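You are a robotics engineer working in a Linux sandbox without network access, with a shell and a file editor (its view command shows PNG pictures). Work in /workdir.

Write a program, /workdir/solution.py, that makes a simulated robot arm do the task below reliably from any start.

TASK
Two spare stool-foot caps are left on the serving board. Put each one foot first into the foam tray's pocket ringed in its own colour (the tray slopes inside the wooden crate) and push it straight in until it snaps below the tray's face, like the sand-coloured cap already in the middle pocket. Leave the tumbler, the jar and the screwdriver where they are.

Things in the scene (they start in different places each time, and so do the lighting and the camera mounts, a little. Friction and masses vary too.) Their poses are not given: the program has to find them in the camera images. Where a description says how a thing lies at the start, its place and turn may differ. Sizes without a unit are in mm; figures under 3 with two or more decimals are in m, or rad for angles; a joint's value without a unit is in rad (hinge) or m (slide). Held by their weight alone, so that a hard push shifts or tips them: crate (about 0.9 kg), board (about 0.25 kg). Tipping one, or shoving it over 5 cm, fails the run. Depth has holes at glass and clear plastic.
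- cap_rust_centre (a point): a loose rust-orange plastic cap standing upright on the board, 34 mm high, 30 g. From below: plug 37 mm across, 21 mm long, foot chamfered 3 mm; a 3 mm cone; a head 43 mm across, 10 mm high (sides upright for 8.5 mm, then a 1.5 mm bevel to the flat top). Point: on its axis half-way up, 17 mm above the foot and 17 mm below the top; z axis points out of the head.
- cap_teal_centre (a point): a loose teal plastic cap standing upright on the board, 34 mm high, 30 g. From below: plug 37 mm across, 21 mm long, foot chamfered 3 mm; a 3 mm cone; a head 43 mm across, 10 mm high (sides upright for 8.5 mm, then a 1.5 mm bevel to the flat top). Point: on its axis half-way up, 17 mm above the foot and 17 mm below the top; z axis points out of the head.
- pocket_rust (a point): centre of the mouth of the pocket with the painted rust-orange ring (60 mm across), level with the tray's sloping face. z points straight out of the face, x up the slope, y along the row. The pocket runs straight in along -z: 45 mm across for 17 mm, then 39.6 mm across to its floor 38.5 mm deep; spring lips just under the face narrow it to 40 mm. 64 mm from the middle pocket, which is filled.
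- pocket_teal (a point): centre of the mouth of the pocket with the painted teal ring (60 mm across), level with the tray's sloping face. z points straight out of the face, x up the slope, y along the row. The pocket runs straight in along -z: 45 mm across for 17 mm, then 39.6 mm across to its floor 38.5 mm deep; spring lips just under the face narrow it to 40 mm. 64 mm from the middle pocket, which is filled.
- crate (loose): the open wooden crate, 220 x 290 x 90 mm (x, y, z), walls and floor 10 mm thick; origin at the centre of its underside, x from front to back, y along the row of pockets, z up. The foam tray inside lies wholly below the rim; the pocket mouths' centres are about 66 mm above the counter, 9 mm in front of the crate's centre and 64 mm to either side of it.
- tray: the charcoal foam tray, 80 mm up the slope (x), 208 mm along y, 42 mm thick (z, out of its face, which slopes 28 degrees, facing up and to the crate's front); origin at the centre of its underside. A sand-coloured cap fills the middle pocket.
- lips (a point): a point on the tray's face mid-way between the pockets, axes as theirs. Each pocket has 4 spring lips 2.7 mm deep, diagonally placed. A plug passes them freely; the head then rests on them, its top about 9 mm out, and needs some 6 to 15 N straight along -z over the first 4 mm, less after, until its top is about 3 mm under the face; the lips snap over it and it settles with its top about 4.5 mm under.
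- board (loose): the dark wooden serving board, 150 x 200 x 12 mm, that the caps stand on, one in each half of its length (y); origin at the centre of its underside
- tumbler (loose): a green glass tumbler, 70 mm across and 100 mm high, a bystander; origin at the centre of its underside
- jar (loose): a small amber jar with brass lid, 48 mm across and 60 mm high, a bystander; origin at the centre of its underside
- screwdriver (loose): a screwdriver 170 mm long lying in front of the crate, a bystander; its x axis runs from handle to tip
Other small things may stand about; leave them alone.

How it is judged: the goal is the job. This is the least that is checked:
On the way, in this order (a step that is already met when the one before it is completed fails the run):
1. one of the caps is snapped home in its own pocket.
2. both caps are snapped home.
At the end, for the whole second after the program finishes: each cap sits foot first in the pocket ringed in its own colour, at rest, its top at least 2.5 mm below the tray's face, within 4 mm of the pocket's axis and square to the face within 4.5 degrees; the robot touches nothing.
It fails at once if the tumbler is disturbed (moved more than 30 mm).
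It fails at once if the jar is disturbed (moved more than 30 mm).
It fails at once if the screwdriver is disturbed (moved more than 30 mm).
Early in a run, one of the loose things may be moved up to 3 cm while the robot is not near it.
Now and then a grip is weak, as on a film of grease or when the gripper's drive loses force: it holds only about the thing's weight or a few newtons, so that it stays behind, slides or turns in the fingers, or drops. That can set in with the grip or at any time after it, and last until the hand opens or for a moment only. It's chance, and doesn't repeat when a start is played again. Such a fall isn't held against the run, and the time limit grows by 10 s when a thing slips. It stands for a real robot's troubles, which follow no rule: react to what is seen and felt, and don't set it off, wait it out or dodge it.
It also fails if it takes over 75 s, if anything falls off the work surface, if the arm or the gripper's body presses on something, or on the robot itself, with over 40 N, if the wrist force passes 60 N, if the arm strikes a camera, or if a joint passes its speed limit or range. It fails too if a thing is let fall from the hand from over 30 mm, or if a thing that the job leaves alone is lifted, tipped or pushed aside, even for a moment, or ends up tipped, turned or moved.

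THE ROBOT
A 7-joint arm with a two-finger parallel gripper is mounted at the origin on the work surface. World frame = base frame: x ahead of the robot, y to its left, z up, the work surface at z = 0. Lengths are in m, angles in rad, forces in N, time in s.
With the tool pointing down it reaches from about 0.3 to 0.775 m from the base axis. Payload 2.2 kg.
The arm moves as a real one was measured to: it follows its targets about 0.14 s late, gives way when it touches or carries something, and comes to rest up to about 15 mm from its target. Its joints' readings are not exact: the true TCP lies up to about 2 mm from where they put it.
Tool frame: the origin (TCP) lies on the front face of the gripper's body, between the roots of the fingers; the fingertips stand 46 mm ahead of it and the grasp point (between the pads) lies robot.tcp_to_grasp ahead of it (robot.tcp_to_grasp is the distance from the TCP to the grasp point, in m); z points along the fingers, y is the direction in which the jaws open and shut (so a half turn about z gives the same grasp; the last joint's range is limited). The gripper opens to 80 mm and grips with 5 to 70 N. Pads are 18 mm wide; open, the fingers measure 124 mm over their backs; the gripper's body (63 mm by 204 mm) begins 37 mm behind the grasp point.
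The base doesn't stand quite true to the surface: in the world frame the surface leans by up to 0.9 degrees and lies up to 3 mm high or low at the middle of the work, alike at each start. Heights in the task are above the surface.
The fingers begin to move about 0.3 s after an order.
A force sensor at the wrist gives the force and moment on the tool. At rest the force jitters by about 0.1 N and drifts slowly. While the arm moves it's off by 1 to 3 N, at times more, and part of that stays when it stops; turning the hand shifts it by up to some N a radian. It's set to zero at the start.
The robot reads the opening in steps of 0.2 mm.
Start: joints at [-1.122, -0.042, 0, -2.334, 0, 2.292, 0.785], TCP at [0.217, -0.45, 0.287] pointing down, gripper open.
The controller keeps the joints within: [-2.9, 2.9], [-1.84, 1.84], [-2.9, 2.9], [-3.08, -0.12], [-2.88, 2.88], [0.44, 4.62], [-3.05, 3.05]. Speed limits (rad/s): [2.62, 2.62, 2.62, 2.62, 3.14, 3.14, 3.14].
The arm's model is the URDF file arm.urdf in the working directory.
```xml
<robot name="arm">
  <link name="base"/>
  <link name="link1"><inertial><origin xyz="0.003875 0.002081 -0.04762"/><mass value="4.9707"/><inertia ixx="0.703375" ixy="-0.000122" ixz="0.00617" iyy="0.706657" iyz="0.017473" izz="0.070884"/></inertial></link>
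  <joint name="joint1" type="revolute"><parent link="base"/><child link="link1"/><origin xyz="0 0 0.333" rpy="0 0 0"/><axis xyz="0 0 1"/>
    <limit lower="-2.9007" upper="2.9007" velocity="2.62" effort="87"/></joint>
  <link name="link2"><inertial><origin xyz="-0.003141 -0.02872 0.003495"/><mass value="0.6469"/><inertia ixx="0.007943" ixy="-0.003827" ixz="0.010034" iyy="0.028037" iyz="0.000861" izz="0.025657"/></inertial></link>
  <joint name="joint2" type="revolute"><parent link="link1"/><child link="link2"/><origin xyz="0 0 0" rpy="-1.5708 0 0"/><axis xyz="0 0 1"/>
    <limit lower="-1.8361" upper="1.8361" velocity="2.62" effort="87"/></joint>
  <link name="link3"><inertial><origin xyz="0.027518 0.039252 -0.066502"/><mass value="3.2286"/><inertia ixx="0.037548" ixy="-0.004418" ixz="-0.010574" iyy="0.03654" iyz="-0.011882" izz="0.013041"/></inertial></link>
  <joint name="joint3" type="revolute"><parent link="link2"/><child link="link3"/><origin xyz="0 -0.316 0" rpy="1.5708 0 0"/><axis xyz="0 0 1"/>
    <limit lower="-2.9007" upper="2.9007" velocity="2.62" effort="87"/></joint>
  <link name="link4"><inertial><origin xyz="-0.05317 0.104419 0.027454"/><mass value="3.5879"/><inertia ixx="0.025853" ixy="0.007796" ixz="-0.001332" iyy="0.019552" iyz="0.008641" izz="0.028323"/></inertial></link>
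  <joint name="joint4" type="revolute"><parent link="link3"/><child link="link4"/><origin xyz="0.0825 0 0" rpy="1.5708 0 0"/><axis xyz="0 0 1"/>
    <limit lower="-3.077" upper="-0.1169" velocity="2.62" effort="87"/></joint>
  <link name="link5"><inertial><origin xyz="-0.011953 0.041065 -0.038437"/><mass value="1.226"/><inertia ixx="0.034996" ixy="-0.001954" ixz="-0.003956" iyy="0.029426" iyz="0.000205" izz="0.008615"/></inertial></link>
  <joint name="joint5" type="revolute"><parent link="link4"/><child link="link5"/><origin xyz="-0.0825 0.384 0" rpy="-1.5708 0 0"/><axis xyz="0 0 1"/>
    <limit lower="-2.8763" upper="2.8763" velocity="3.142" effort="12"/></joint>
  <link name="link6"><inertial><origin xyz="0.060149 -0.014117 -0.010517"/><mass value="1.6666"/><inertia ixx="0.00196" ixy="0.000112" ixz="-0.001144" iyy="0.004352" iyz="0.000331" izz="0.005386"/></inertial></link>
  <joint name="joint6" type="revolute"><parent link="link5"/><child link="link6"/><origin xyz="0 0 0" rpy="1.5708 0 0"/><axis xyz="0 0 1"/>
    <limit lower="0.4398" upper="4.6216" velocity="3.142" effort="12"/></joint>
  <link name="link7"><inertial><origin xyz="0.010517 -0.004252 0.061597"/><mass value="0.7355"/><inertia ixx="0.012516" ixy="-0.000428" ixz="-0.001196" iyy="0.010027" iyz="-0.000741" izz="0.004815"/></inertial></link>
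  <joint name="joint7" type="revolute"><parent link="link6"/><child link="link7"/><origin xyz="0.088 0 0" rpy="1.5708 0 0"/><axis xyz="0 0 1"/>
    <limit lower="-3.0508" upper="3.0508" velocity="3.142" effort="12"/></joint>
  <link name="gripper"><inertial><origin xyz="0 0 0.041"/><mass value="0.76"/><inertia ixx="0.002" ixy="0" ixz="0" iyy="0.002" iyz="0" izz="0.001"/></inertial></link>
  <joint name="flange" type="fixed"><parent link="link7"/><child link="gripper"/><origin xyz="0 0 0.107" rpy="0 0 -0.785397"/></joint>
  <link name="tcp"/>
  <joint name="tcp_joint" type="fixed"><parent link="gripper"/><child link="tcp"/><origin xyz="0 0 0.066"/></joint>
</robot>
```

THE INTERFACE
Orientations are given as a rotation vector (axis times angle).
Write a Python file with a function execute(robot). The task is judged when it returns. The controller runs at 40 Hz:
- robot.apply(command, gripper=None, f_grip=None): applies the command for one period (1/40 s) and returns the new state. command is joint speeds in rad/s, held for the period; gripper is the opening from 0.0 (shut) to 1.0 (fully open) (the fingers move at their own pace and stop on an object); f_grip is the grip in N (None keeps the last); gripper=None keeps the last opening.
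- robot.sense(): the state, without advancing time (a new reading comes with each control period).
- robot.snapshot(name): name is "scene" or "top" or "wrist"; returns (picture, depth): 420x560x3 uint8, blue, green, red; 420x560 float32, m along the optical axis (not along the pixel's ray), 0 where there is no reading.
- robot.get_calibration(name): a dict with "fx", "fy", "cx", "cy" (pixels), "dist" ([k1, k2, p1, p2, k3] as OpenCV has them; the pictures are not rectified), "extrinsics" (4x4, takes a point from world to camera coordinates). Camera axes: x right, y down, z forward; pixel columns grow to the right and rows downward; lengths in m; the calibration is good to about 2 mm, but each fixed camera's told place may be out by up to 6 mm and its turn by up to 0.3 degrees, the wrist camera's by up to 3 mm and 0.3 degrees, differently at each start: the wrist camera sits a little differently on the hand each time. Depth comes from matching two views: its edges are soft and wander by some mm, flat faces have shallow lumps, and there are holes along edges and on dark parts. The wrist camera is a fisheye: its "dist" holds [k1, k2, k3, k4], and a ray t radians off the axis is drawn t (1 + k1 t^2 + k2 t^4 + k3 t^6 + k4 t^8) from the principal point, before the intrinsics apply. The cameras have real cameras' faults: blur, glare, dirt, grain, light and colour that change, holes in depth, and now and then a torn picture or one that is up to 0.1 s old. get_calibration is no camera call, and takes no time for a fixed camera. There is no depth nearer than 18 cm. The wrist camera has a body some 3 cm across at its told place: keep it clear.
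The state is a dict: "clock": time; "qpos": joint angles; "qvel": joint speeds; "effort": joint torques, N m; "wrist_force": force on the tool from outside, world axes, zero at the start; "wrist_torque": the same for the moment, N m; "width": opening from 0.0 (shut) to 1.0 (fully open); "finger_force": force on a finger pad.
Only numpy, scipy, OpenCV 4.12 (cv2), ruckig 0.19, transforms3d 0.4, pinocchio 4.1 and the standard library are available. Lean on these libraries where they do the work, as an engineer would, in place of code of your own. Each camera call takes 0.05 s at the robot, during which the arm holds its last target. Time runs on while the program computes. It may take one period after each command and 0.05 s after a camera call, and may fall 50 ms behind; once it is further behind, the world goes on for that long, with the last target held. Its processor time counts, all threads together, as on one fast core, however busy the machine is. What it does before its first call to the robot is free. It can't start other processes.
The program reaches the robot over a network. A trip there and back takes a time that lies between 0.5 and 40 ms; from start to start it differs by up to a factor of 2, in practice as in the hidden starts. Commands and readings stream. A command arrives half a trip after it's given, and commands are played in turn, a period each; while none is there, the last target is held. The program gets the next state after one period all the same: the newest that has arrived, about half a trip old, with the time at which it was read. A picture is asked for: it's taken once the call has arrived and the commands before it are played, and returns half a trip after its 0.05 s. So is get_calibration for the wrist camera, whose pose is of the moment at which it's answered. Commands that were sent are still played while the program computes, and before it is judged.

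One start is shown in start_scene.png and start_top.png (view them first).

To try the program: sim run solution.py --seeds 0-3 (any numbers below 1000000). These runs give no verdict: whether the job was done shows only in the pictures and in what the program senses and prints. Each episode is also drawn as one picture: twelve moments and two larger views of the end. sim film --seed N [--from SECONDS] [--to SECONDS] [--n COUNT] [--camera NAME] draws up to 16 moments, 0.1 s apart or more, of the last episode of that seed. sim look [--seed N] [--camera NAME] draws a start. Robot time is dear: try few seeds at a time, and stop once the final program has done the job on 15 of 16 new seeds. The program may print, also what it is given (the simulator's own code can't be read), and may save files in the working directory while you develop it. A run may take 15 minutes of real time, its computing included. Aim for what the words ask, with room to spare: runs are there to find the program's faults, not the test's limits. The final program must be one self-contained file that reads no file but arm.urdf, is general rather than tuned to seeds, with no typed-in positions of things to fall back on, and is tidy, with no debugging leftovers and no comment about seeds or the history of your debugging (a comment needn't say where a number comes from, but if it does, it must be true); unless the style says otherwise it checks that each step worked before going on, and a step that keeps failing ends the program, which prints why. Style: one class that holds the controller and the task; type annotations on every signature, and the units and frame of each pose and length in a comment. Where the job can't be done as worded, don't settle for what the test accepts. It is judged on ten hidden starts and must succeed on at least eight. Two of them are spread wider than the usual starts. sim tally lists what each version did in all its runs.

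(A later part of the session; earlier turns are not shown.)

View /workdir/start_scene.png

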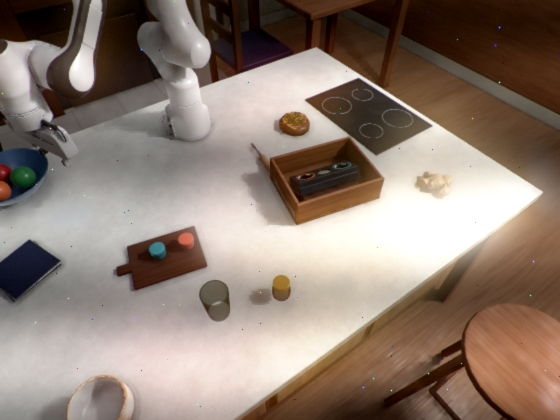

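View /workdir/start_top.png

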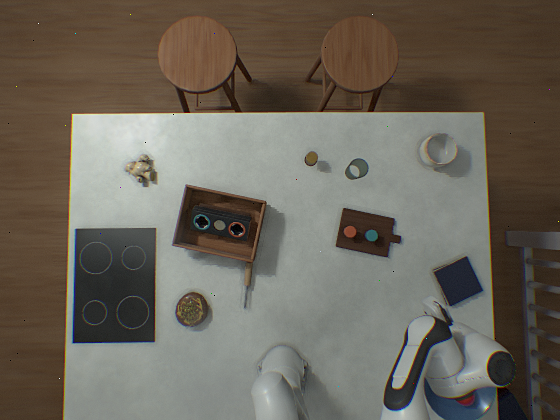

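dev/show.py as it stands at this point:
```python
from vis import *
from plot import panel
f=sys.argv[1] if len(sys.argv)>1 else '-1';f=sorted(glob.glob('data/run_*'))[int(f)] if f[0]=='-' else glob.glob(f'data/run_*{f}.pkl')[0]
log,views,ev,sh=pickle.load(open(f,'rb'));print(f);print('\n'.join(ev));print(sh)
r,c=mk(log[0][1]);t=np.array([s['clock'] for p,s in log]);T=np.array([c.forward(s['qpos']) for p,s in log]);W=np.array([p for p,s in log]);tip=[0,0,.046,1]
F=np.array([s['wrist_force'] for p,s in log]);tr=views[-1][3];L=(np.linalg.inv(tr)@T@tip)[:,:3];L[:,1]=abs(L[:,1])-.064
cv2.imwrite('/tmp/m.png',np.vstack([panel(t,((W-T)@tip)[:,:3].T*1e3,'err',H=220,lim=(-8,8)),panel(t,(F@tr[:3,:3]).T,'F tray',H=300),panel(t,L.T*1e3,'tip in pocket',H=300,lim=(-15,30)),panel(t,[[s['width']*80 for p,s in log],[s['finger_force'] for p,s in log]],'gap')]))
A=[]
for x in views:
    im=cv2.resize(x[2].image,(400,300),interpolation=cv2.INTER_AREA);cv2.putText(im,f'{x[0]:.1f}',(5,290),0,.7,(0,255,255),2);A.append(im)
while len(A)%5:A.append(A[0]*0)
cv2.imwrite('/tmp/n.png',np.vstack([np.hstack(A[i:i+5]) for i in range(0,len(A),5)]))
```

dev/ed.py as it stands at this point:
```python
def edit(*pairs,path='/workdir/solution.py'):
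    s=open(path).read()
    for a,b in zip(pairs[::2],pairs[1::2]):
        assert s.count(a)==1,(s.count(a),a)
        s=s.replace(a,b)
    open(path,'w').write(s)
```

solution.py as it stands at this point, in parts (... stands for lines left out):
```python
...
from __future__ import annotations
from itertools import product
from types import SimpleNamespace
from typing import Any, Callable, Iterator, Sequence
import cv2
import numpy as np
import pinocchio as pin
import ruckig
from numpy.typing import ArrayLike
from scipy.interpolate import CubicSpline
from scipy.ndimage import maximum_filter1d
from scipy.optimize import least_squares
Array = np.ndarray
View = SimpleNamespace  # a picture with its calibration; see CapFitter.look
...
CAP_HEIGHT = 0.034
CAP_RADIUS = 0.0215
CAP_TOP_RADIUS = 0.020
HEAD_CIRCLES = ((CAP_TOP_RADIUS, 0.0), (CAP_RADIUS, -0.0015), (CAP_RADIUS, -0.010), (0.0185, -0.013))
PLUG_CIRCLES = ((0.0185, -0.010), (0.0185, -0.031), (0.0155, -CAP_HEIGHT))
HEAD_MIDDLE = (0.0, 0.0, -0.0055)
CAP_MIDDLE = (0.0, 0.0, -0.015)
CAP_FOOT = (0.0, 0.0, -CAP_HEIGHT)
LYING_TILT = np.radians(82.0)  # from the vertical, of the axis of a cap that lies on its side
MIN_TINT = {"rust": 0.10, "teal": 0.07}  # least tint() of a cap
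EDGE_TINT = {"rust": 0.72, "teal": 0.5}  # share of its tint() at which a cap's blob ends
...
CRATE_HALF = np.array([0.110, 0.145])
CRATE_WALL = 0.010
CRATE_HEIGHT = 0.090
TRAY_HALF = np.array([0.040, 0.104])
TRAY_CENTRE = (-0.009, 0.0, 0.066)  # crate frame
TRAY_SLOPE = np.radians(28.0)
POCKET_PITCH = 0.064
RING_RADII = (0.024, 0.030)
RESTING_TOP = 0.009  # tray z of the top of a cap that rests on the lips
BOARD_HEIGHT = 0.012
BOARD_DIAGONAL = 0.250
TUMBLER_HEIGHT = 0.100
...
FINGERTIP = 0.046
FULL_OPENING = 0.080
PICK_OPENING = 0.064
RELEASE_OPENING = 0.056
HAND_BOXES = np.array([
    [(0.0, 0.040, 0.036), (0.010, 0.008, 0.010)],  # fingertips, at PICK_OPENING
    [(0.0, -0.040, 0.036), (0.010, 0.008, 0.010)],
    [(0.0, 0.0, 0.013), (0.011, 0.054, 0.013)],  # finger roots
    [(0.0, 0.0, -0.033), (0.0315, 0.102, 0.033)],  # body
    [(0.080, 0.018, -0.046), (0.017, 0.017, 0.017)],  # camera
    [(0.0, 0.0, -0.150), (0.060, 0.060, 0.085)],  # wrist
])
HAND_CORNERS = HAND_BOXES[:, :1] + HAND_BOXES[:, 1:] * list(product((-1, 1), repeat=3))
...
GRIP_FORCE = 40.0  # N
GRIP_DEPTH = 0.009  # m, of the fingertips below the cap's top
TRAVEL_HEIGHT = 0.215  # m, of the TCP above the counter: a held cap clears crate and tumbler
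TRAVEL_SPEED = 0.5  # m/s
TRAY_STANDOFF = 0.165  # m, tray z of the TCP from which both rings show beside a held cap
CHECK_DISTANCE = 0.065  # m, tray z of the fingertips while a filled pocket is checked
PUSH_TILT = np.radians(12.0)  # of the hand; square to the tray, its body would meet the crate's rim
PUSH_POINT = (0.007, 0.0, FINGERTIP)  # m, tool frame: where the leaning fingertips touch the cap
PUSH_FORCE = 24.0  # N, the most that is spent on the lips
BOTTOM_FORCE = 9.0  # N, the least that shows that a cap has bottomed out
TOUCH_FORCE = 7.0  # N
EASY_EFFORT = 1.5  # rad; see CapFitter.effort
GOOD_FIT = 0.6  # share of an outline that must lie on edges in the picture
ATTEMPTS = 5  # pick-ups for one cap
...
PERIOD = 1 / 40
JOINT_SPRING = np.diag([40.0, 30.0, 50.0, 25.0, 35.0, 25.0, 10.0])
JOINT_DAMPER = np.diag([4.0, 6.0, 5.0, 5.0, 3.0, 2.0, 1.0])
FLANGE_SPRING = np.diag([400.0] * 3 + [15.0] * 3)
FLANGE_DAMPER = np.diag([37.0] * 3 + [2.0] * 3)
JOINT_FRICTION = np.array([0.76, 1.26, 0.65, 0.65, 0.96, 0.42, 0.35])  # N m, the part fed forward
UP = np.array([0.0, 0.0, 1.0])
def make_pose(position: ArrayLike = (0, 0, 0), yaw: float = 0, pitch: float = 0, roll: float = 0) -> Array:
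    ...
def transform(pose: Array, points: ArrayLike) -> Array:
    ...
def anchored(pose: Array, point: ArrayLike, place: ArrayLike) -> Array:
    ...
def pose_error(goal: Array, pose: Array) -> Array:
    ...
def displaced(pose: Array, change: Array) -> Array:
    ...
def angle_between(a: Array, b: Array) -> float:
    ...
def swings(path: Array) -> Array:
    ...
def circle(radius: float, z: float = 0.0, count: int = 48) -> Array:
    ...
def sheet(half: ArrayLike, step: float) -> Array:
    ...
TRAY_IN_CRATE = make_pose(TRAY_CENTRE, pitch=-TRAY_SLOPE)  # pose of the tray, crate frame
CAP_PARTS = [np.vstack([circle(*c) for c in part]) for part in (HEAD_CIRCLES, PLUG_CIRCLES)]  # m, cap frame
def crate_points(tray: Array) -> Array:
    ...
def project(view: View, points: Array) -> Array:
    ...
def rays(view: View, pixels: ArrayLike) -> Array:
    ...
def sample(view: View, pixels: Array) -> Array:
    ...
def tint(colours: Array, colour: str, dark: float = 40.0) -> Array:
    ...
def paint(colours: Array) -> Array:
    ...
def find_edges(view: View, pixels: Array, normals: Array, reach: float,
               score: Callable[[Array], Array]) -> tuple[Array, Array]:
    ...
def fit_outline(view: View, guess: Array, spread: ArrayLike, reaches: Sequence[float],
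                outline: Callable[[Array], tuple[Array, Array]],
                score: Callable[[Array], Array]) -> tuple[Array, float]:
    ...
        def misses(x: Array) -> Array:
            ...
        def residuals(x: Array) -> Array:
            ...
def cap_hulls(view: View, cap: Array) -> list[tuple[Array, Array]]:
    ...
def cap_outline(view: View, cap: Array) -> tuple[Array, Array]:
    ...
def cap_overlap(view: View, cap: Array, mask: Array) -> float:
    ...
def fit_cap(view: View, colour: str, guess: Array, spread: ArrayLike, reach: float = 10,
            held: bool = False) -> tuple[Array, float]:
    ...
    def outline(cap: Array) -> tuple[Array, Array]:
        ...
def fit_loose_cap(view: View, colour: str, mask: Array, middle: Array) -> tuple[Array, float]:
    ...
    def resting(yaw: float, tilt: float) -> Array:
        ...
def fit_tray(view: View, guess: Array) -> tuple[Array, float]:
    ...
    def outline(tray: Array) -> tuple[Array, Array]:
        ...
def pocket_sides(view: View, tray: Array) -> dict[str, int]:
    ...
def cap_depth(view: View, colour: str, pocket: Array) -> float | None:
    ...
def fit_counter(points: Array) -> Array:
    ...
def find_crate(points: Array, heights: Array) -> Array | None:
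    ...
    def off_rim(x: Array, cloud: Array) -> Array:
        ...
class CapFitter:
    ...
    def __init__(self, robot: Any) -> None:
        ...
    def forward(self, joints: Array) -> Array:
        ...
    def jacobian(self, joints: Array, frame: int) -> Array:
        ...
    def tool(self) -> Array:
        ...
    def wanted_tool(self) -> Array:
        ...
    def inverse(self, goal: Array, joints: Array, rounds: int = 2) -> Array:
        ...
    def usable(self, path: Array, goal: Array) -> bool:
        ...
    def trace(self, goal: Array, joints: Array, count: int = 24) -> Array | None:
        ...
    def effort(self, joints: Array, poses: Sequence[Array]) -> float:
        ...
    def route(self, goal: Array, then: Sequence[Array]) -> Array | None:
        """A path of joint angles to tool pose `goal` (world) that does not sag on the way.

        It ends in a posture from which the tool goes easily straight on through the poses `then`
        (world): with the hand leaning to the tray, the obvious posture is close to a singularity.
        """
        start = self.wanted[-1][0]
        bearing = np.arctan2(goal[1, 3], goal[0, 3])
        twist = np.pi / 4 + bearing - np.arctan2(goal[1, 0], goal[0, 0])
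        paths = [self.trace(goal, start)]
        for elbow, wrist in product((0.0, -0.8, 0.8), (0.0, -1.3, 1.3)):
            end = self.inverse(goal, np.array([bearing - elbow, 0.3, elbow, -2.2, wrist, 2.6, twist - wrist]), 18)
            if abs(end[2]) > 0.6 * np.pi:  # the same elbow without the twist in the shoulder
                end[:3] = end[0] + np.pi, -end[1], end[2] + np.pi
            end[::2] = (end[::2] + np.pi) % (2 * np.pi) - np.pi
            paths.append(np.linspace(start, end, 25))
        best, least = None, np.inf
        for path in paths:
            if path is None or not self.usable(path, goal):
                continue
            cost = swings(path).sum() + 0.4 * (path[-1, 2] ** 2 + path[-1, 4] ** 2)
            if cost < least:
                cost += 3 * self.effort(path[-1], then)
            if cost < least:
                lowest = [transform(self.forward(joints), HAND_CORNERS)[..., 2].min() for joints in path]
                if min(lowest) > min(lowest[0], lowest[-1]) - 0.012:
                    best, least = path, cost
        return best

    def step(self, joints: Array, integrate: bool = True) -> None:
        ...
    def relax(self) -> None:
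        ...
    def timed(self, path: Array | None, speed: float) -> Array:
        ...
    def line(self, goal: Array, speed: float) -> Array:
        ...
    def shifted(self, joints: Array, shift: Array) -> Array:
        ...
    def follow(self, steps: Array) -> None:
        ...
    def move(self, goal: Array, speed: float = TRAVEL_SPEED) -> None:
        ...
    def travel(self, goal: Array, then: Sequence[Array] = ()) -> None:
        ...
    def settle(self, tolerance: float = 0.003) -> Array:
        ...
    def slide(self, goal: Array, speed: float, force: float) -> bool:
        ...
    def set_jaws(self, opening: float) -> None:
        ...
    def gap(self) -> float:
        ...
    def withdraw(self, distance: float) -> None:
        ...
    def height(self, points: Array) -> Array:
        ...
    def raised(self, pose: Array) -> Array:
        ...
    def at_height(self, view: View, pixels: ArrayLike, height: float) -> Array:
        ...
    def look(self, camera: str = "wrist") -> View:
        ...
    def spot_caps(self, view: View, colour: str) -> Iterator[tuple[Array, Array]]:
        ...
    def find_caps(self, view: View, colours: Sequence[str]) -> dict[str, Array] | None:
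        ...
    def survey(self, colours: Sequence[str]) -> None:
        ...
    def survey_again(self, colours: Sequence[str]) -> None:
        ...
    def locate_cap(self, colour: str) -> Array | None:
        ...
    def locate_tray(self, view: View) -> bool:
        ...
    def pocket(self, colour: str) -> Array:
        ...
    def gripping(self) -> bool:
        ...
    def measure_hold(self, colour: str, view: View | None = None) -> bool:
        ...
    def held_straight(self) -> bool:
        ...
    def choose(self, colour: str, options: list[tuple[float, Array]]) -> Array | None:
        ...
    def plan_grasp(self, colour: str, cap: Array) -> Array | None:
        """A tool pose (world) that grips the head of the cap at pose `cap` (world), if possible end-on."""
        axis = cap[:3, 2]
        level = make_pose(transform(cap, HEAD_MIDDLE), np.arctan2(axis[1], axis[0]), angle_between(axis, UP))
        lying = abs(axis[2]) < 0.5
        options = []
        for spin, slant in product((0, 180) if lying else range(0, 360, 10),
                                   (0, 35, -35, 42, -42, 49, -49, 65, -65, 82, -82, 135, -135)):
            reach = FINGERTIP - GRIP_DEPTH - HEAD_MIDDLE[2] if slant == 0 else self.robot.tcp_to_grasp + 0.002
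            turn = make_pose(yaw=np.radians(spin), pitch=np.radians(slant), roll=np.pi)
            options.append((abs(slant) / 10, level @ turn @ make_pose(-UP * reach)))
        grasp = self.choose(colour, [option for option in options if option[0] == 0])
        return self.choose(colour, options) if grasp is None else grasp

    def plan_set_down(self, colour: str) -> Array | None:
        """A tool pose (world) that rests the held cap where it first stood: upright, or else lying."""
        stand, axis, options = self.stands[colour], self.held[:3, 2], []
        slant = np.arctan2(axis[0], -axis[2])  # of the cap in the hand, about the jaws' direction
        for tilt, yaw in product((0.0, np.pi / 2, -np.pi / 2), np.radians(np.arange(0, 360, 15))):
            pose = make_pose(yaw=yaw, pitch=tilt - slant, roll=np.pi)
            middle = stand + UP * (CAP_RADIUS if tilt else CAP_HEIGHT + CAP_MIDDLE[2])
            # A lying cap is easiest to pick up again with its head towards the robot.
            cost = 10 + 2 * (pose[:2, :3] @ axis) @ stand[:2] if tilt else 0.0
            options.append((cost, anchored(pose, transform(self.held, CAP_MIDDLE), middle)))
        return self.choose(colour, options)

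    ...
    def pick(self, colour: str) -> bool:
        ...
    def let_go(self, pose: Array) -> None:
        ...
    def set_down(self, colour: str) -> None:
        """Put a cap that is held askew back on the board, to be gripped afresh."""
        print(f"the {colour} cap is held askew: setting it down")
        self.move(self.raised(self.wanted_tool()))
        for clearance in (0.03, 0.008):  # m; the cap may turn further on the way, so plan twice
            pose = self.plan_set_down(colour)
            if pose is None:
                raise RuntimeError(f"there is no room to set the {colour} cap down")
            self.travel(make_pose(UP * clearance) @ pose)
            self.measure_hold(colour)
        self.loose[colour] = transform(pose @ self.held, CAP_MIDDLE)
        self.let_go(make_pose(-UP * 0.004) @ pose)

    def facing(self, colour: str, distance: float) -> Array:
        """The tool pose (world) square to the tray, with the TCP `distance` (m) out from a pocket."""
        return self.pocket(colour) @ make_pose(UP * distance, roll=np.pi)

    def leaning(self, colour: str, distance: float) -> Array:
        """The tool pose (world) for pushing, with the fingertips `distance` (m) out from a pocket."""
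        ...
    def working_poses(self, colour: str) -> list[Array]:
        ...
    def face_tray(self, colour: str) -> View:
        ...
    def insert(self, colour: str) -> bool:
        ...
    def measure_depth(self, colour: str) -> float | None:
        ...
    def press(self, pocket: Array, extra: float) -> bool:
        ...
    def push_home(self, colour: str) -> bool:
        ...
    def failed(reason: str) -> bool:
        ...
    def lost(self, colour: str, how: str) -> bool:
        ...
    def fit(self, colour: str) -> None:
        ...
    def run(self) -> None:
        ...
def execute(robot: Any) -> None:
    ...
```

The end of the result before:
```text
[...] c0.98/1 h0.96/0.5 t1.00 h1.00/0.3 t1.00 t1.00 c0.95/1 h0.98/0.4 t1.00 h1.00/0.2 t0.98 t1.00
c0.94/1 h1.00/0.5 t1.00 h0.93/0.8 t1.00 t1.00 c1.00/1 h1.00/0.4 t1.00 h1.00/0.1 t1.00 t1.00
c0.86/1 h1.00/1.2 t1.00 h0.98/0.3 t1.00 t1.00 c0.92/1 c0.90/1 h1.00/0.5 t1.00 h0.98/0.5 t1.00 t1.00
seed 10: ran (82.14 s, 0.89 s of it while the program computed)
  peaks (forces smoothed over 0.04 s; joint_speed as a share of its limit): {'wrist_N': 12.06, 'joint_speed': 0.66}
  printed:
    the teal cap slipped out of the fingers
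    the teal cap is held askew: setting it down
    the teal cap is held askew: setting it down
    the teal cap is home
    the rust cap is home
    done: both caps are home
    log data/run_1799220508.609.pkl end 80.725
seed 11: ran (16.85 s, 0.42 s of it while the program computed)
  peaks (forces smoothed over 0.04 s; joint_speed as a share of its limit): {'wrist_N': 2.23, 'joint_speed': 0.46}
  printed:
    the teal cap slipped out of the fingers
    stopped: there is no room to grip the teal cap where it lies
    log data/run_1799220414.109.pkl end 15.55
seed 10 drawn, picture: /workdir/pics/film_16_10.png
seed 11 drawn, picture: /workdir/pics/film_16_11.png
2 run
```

```bash
cd /workdir; python3 dev/show.py -2; cp /tmp/n.png /tmp/o.png; python3 dev/show.py -1
```

View /tmp/o.png

View /tmp/n.png

```text
data/run_1799220414.109.pkl
0.2 survey ([668.3, 98.0, 64.5], -14.3, {'rust': [440.4, -441.3, 33.3], 'teal': [447.7, -354.6, 33.7]})
1.8 locate_cap ([449.0, -350.3, 45.1], [-0.6, -1.0, 1000.0])
5.0 slide (False, 'tip in tray', [-99.1, -493.3, 22.6], 'left', [-0.2, 0.1, 0.1])
6.4 measure_hold (True, [0.2, 0.3, 36.5], [12.1, -0.3], 41.5, 0.98)
10.0 locate_tray (True, [663.2, 126.2, 61.9], 1.0)
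10.0 measure_hold (False, [0.2, 0.3, 36.5], [12.1, -0.3], 0.5, 1.0)
12.6 survey ([659.5, 124.1, 64.4], -14.6, {'rust': [440.4, -441.3, 33.3], 'teal': [607.3, -240.5, 16.2]})
15.3 locate_cap ([602.9, -249.9, 13.9], [-319.0, -947.7, 14.2])
[0.81, 0.51, 0.42, 0.38, 0.43, 0.47, 0.36, 0.96, 0.98, 1.0, 0.32, 0.4, 0.75, 0.51, 0.3, 0.65, 0.56]
data/run_1799220508.609.pkl
0.2 survey ([564.3, 119.2, 62.7], -14.4, {'rust': [458.4, -435.4, 25.9], 'teal': [426.2, -328.5, 29.2]})
1.8 locate_cap ([425.8, -323.1, 46.3], [-2.1, 0.1, 1000.0])
4.3 slide (False, 'tip in tray', [-32.4, -462.2, -11.5], 'left', [-0.2, 0.2, 0.1])
5.7 measure_hold (True, [-0.5, -2.0, 36.8], [-0.6, -0.4], 41.5, 1.0)
8.7 locate_tray (True, [568.1, 103.7, 61.6], 1.0)
8.7 measure_hold (False, [-0.5, -2.0, 36.8], [-0.6, -0.4], 0.5, 1.0)
11.2 survey ([571.0, 99.1, 62.9], -14.7, {'rust': [458.4, -435.4, 25.9], 'teal': [432.9, -352.2, 28.1]})
12.8 locate_cap ([426.0, -362.6, 35.1], [-432.9, -890.9, 137.6])
17.6 slide (False, 'tip in tray', [-34.4, -479.4, -21.1], 'left', [-0.0, 0.2, -0.1])
19.0 measure_hold (True, [-3.8, -2.2, 36.6], [-723.3, 1.3], 41.5, 0.84)
23.1 measure_hold (True, [-5.6, -2.5, 39.7], [-758.3, -1.2], 41.5, 0.81)
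27.1 measure_hold (True, [-4.9, -2.4, 38.7], [-755.6, -0.8], 41.5, 1.0)
28.0 slide (False, 'tip in tray', [-51.5, -445.1, -11.1], 'left', [0.0, 0.0, -0.1])
31.6 locate_cap ([411.7, -314.5, 35.1], [-855.0, 502.1, 129.4])
36.6 slide (False, 'tip in tray', [-47.6, -444.5, -12.8], 'left', [-0.2, 0.0, 0.3])
38.0 measure_hold (True, [-2.4, -1.5, 34.7], [-566.5, 1.4], 41.5, 1.0)
42.9 measure_hold (True, [-2.6, -1.9, 35.1], [-575.5, -1.0], 41.5, 0.91)
43.7 measure_hold (True, [-2.6, -1.9, 35.0], [-570.8, -4.2], 41.5, 1.0)
44.3 slide (True, 'tip in tray', [-40.7, -448.9, -6.1], 'left', [-0.5, 0.1, -6.4])
47.6 locate_cap ([428.6, -317.7, 45.3], [-3.2, -0.4, 1000.0])
50.1 slide (False, 'tip in tray', [-40.4, -439.4, -8.0], 'left', [-0.0, 0.3, 0.1])
51.5 measure_hold (True, [-0.4, -2.1, 36.8], [1.8, 0.7], 41.8, 1.0)
54.5 locate_tray (True, [568.0, 103.7, 61.3], 1.0)
54.5 measure_hold (True, [-0.2, -2.2, 36.8], [7.0, 0.7], 41.8, 0.85)
56.9 slide (False, 'tip in tray', [0.4, 61.8, 2.7], 'left', [-0.1, 0.0, 0.3])
58.5 locate_tray (True, [567.9, 103.3, 61.1], 1.0)
58.5 measure_depth -0.01132412663745385
61.3 press (True, [1.2, 0.6, -4.7])
62.4 locate_tray (True, [570.2, 103.9, 62.5], 1.0)
62.4 measure_depth 0.0042852120563937335
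65.3 locate_cap ([459.1, -422.7, 46.6], [-1.2, 2.6, 1000.0])
67.8 slide (False, 'tip in tray', [10.7, -537.5, -38.2], 'left', [-0.2, -0.0, 0.1])
69.3 measure_hold (True, [0.3, -2.1, 36.3], [8.9, 1.3], 41.5, 1.0)
72.2 locate_tray (True, [570.7, 103.6, 61.7], 1.0)
72.2 measure_hold (True, [-0.1, -2.2, 36.6], [-4.9, 1.7], 41.5, 0.93)
75.5 slide (False, 'tip in tray', [-0.1, -66.1, 2.7], 'left', [-0.1, -0.1, 0.3])
77.0 locate_tray (True, [570.8, 103.5, 62.4], 1.0)
77.0 measure_depth -0.01130442668025247
79.7 press (True, [0.8, 0.4, -4.3])
80.7 locate_tray (True, [573.1, 104.1, 63.5], 1.0)
80.7 measure_depth 0.004290934884830879
[0.95, 0.55, 0.9, 1.0, 1.0, 0.38, 0.48, 0.93, 0.47, 0.44, 0.94, 0.94, 0.93, 0.8, 0.8, 0.77, 0.82, 0.43, 0.84, 0.69, 0.72, 0.67, 0.7, 0.53, 0.81, 1.0, 0.38, 0.33, 0.5, 0.46, 0.96, 0.97, 0.51, 1.0, 1.0, 0.91, 1.0, 0.95, 0.54, 0.91, 1.0, 1.0, 0.85, 1.0, 1.0, 0.95, 0.54, 0.91, 1.0, 1.0, 0.93, 1.0, 1.0]
```

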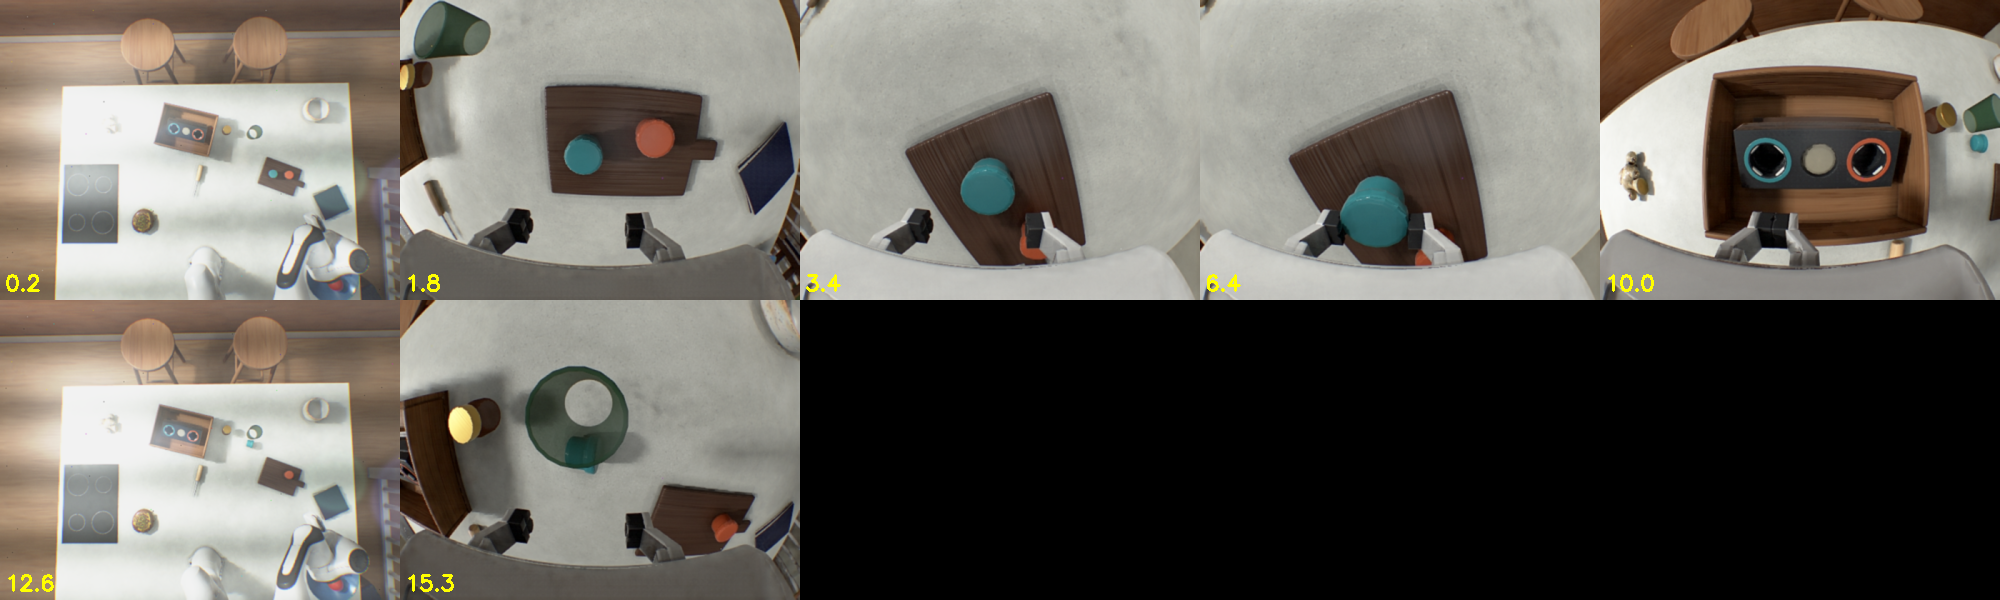

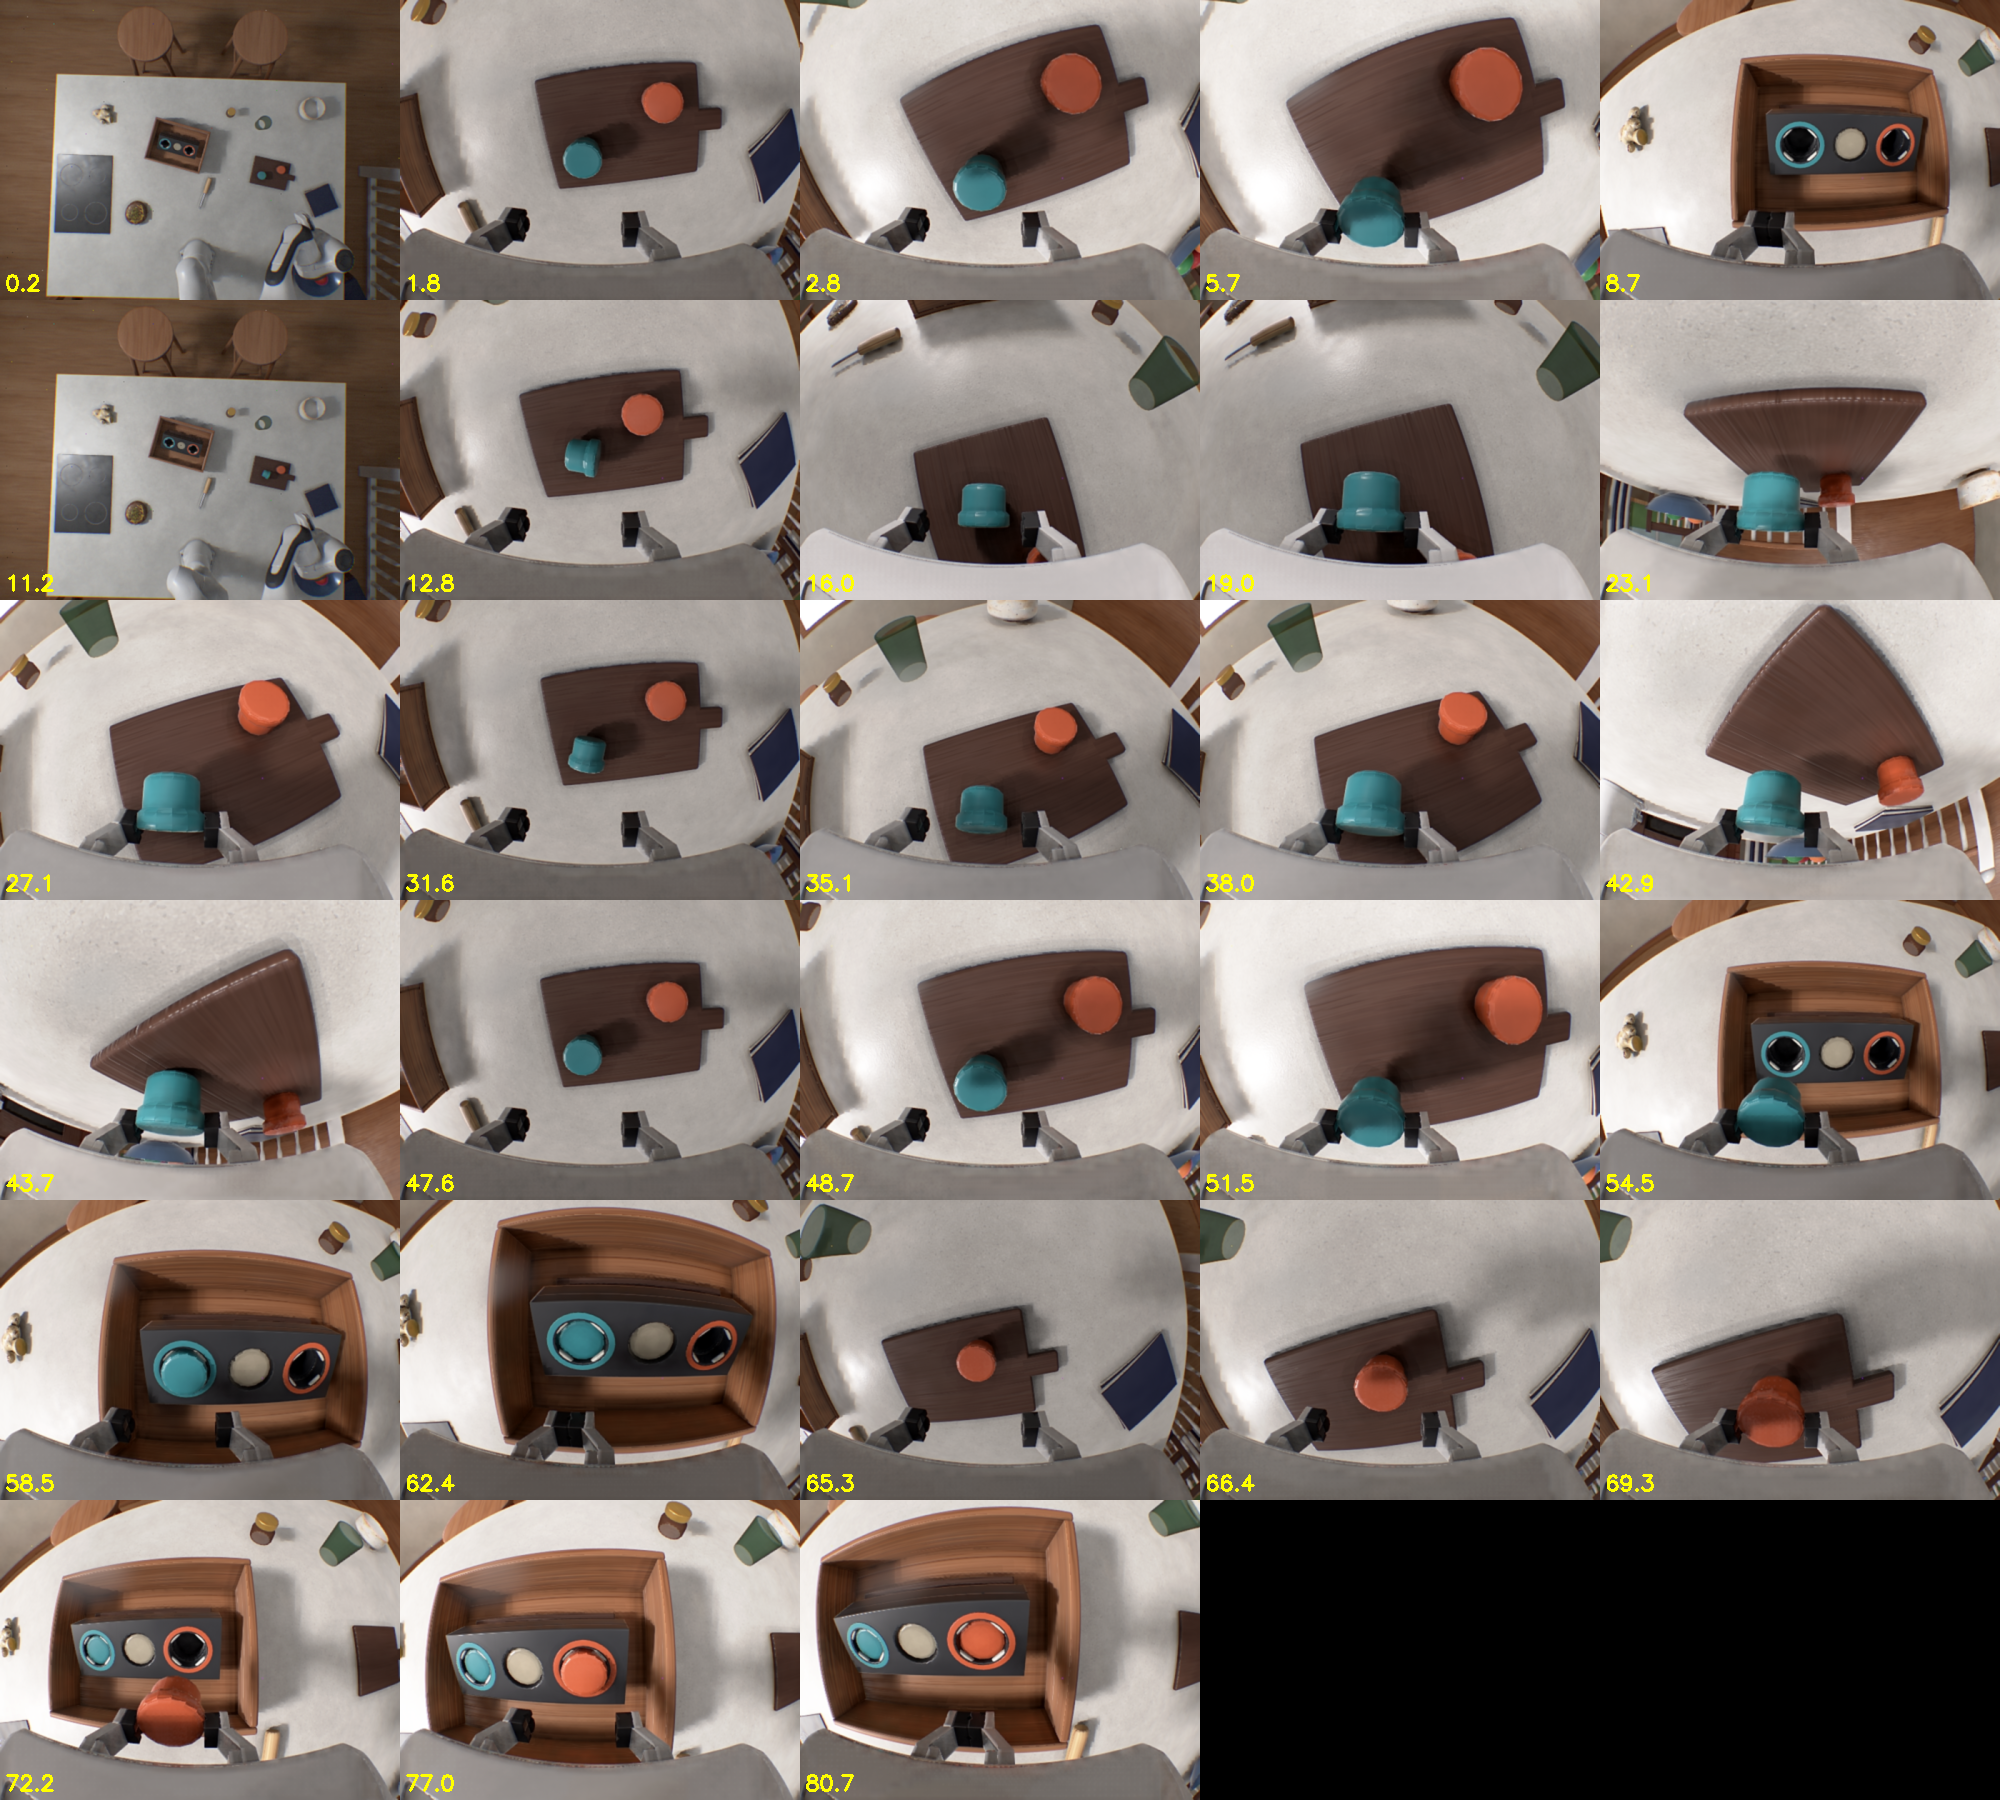

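```bash
cd /workdir/dev; python3 - <<'E'
from ed import edit
s=open('../solution.py').read()
def between(a,b):return s[s.index(a):s.index(b)]
edit(between('            if cost < least:\n                lowest','    def step('),
'''            if cost < least and (path := self.arched(path)) is not None and self.usable(path, goal):
                best, least = path, cost
        return best

    def arched(self, path: Array) -> Array | None:
        """A path of joint angles, lifted in its middle until the hand nowhere sags below its ends."""
        arch = np.sin(np.linspace(0, np.pi, len(path)))
        for _ in range(4):
            lowest = np.array([transform(self.forward(joints), HAND_CORNERS)[..., 2].min() for joints in path])
            worst, sag = lowest.argmin(), min(lowest[0], lowest[-1]) - lowest.min()  # m
            if sag < 0.006:
                return path
            rise = self.jacobian(path[worst], self.tcp_frame)[2]  # m/rad
            path = path + np.outer(arch / arch[worst], sag * rise / (rise @ rise))
        return None

''',
'0.4 * (path[-1, 2] ** 2 + path[-1, 4] ** 2)','path[-1, 2] ** 2 + 0.4 * path[-1, 4] ** 2',
'''        grasp = self.choose(colour, [option''','''        if lying:  # the last resort: between top and foot, from above
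            for yaw in np.arctan2(axis[1], axis[0]) + np.radians((-90, 90)):
                options.append((20.0, anchored(make_pose(yaw=yaw, roll=np.pi), UP * self.robot.tcp_to_grasp,
                                               transform(cap, -UP * CAP_HEIGHT / 2))))
        grasp = self.choose(colour, [option''',
'that grips the head of the cap at pose `cap` (world), if possible end-on.','that grips the cap at pose `cap` (world), if possible end-on by its head.',
between('        for tilt, yaw in product((0.0, np.pi / 2','        return self.choose(colour, options)\n\n    # ---'),
'''        for pitch, yaw in product((-slant, np.pi / 2 - slant, -np.pi / 2 - slant, 0.0), range(0, 360, 15)):
            pose = make_pose(yaw=np.radians(yaw), pitch=pitch, roll=np.pi)
            head = pose[:3, :3] @ axis  # the cap's axis, world
            if angle_between(head, UP) < np.radians(6):
                cost, rise = 0.0, CAP_HEIGHT + CAP_MIDDLE[2]
            elif abs(head[2]) < 0.16:  # a lying cap is easiest to pick up with its head towards the robot
                cost, rise = 10 + 2 * head[:2] @ stand[:2], CAP_RADIUS
            else:
                continue
            options.append((cost, anchored(pose, transform(self.held, CAP_MIDDLE), stand + UP * rise)))
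''',
between('        for clearance in (0.03','    def facing('),
'''        pose = self.plan_set_down(colour)  # tool pose, world
        if pose is None:
            raise RuntimeError(f"there is no room to set the {colour} cap down")
        self.travel(make_pose(UP * 0.015) @ pose, [pose])
        self.loose[colour] = transform(pose @ self.held, CAP_MIDDLE)
        self.let_go(make_pose(-UP * 0.005) @ pose)

''')
E
cd ..; OMP_NUM_THREADS=1 python3 dev/kin.py "[None]"
```

```text
None 8 [21.575 23.245 27.625] 1.6001739353791944
    (11, array([0.4019, 0.184 ]), 6, 'the arm cannot reach where it has to go', array([-0.63,  0.51,  0.35, -1.79, -0.22,  2.26,  0.92]))
    (17, array([0.5165, 0.109 ]), 4, 'the arm cannot reach where it has to go', array([-2.68, -0.24,  2.66, -2.67, -0.51,  3.41,  1.27]))
    (26, array([0.4762, 0.1165]), -27, 'the arm cannot reach where it has to go', array([-0.94,  0.25,  1.02, -2.62, -1.72,  2.7 ,  2.92]))
    (44, array([0.4047, 0.1267]), -6, 'the arm cannot reach where it has to go', array([-0.86,  0.3 ,  0.51, -2.14, -0.21,  2.39,  0.2 ]))
    (60, array([0.4662, 0.0915]), -28, 'the arm cannot reach where it has to go', array([-1.05,  0.22,  1.06, -2.66, -1.78,  2.73,  2.94]))
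    (142, array([0.4042, 0.0886]), 9, 'the arm cannot reach where it has to go', array([-0.68,  0.51,  0.49, -1.82, -0.3 ,  2.26,  0.37]))
    (165, array([0.4507, 0.2384]), 17, 'the arm cannot reach where it has to go', array([-2.17, -0.22,  2.45, -2.74, -0.45,  3.44,  1.28]))
    (185, array([0.4128, 0.2038]), -9, 'the arm cannot reach where it has to go', array([-0.14, -0.35,  0.5 , -2.96, -0.91,  3.05,  2.2 ]))
```

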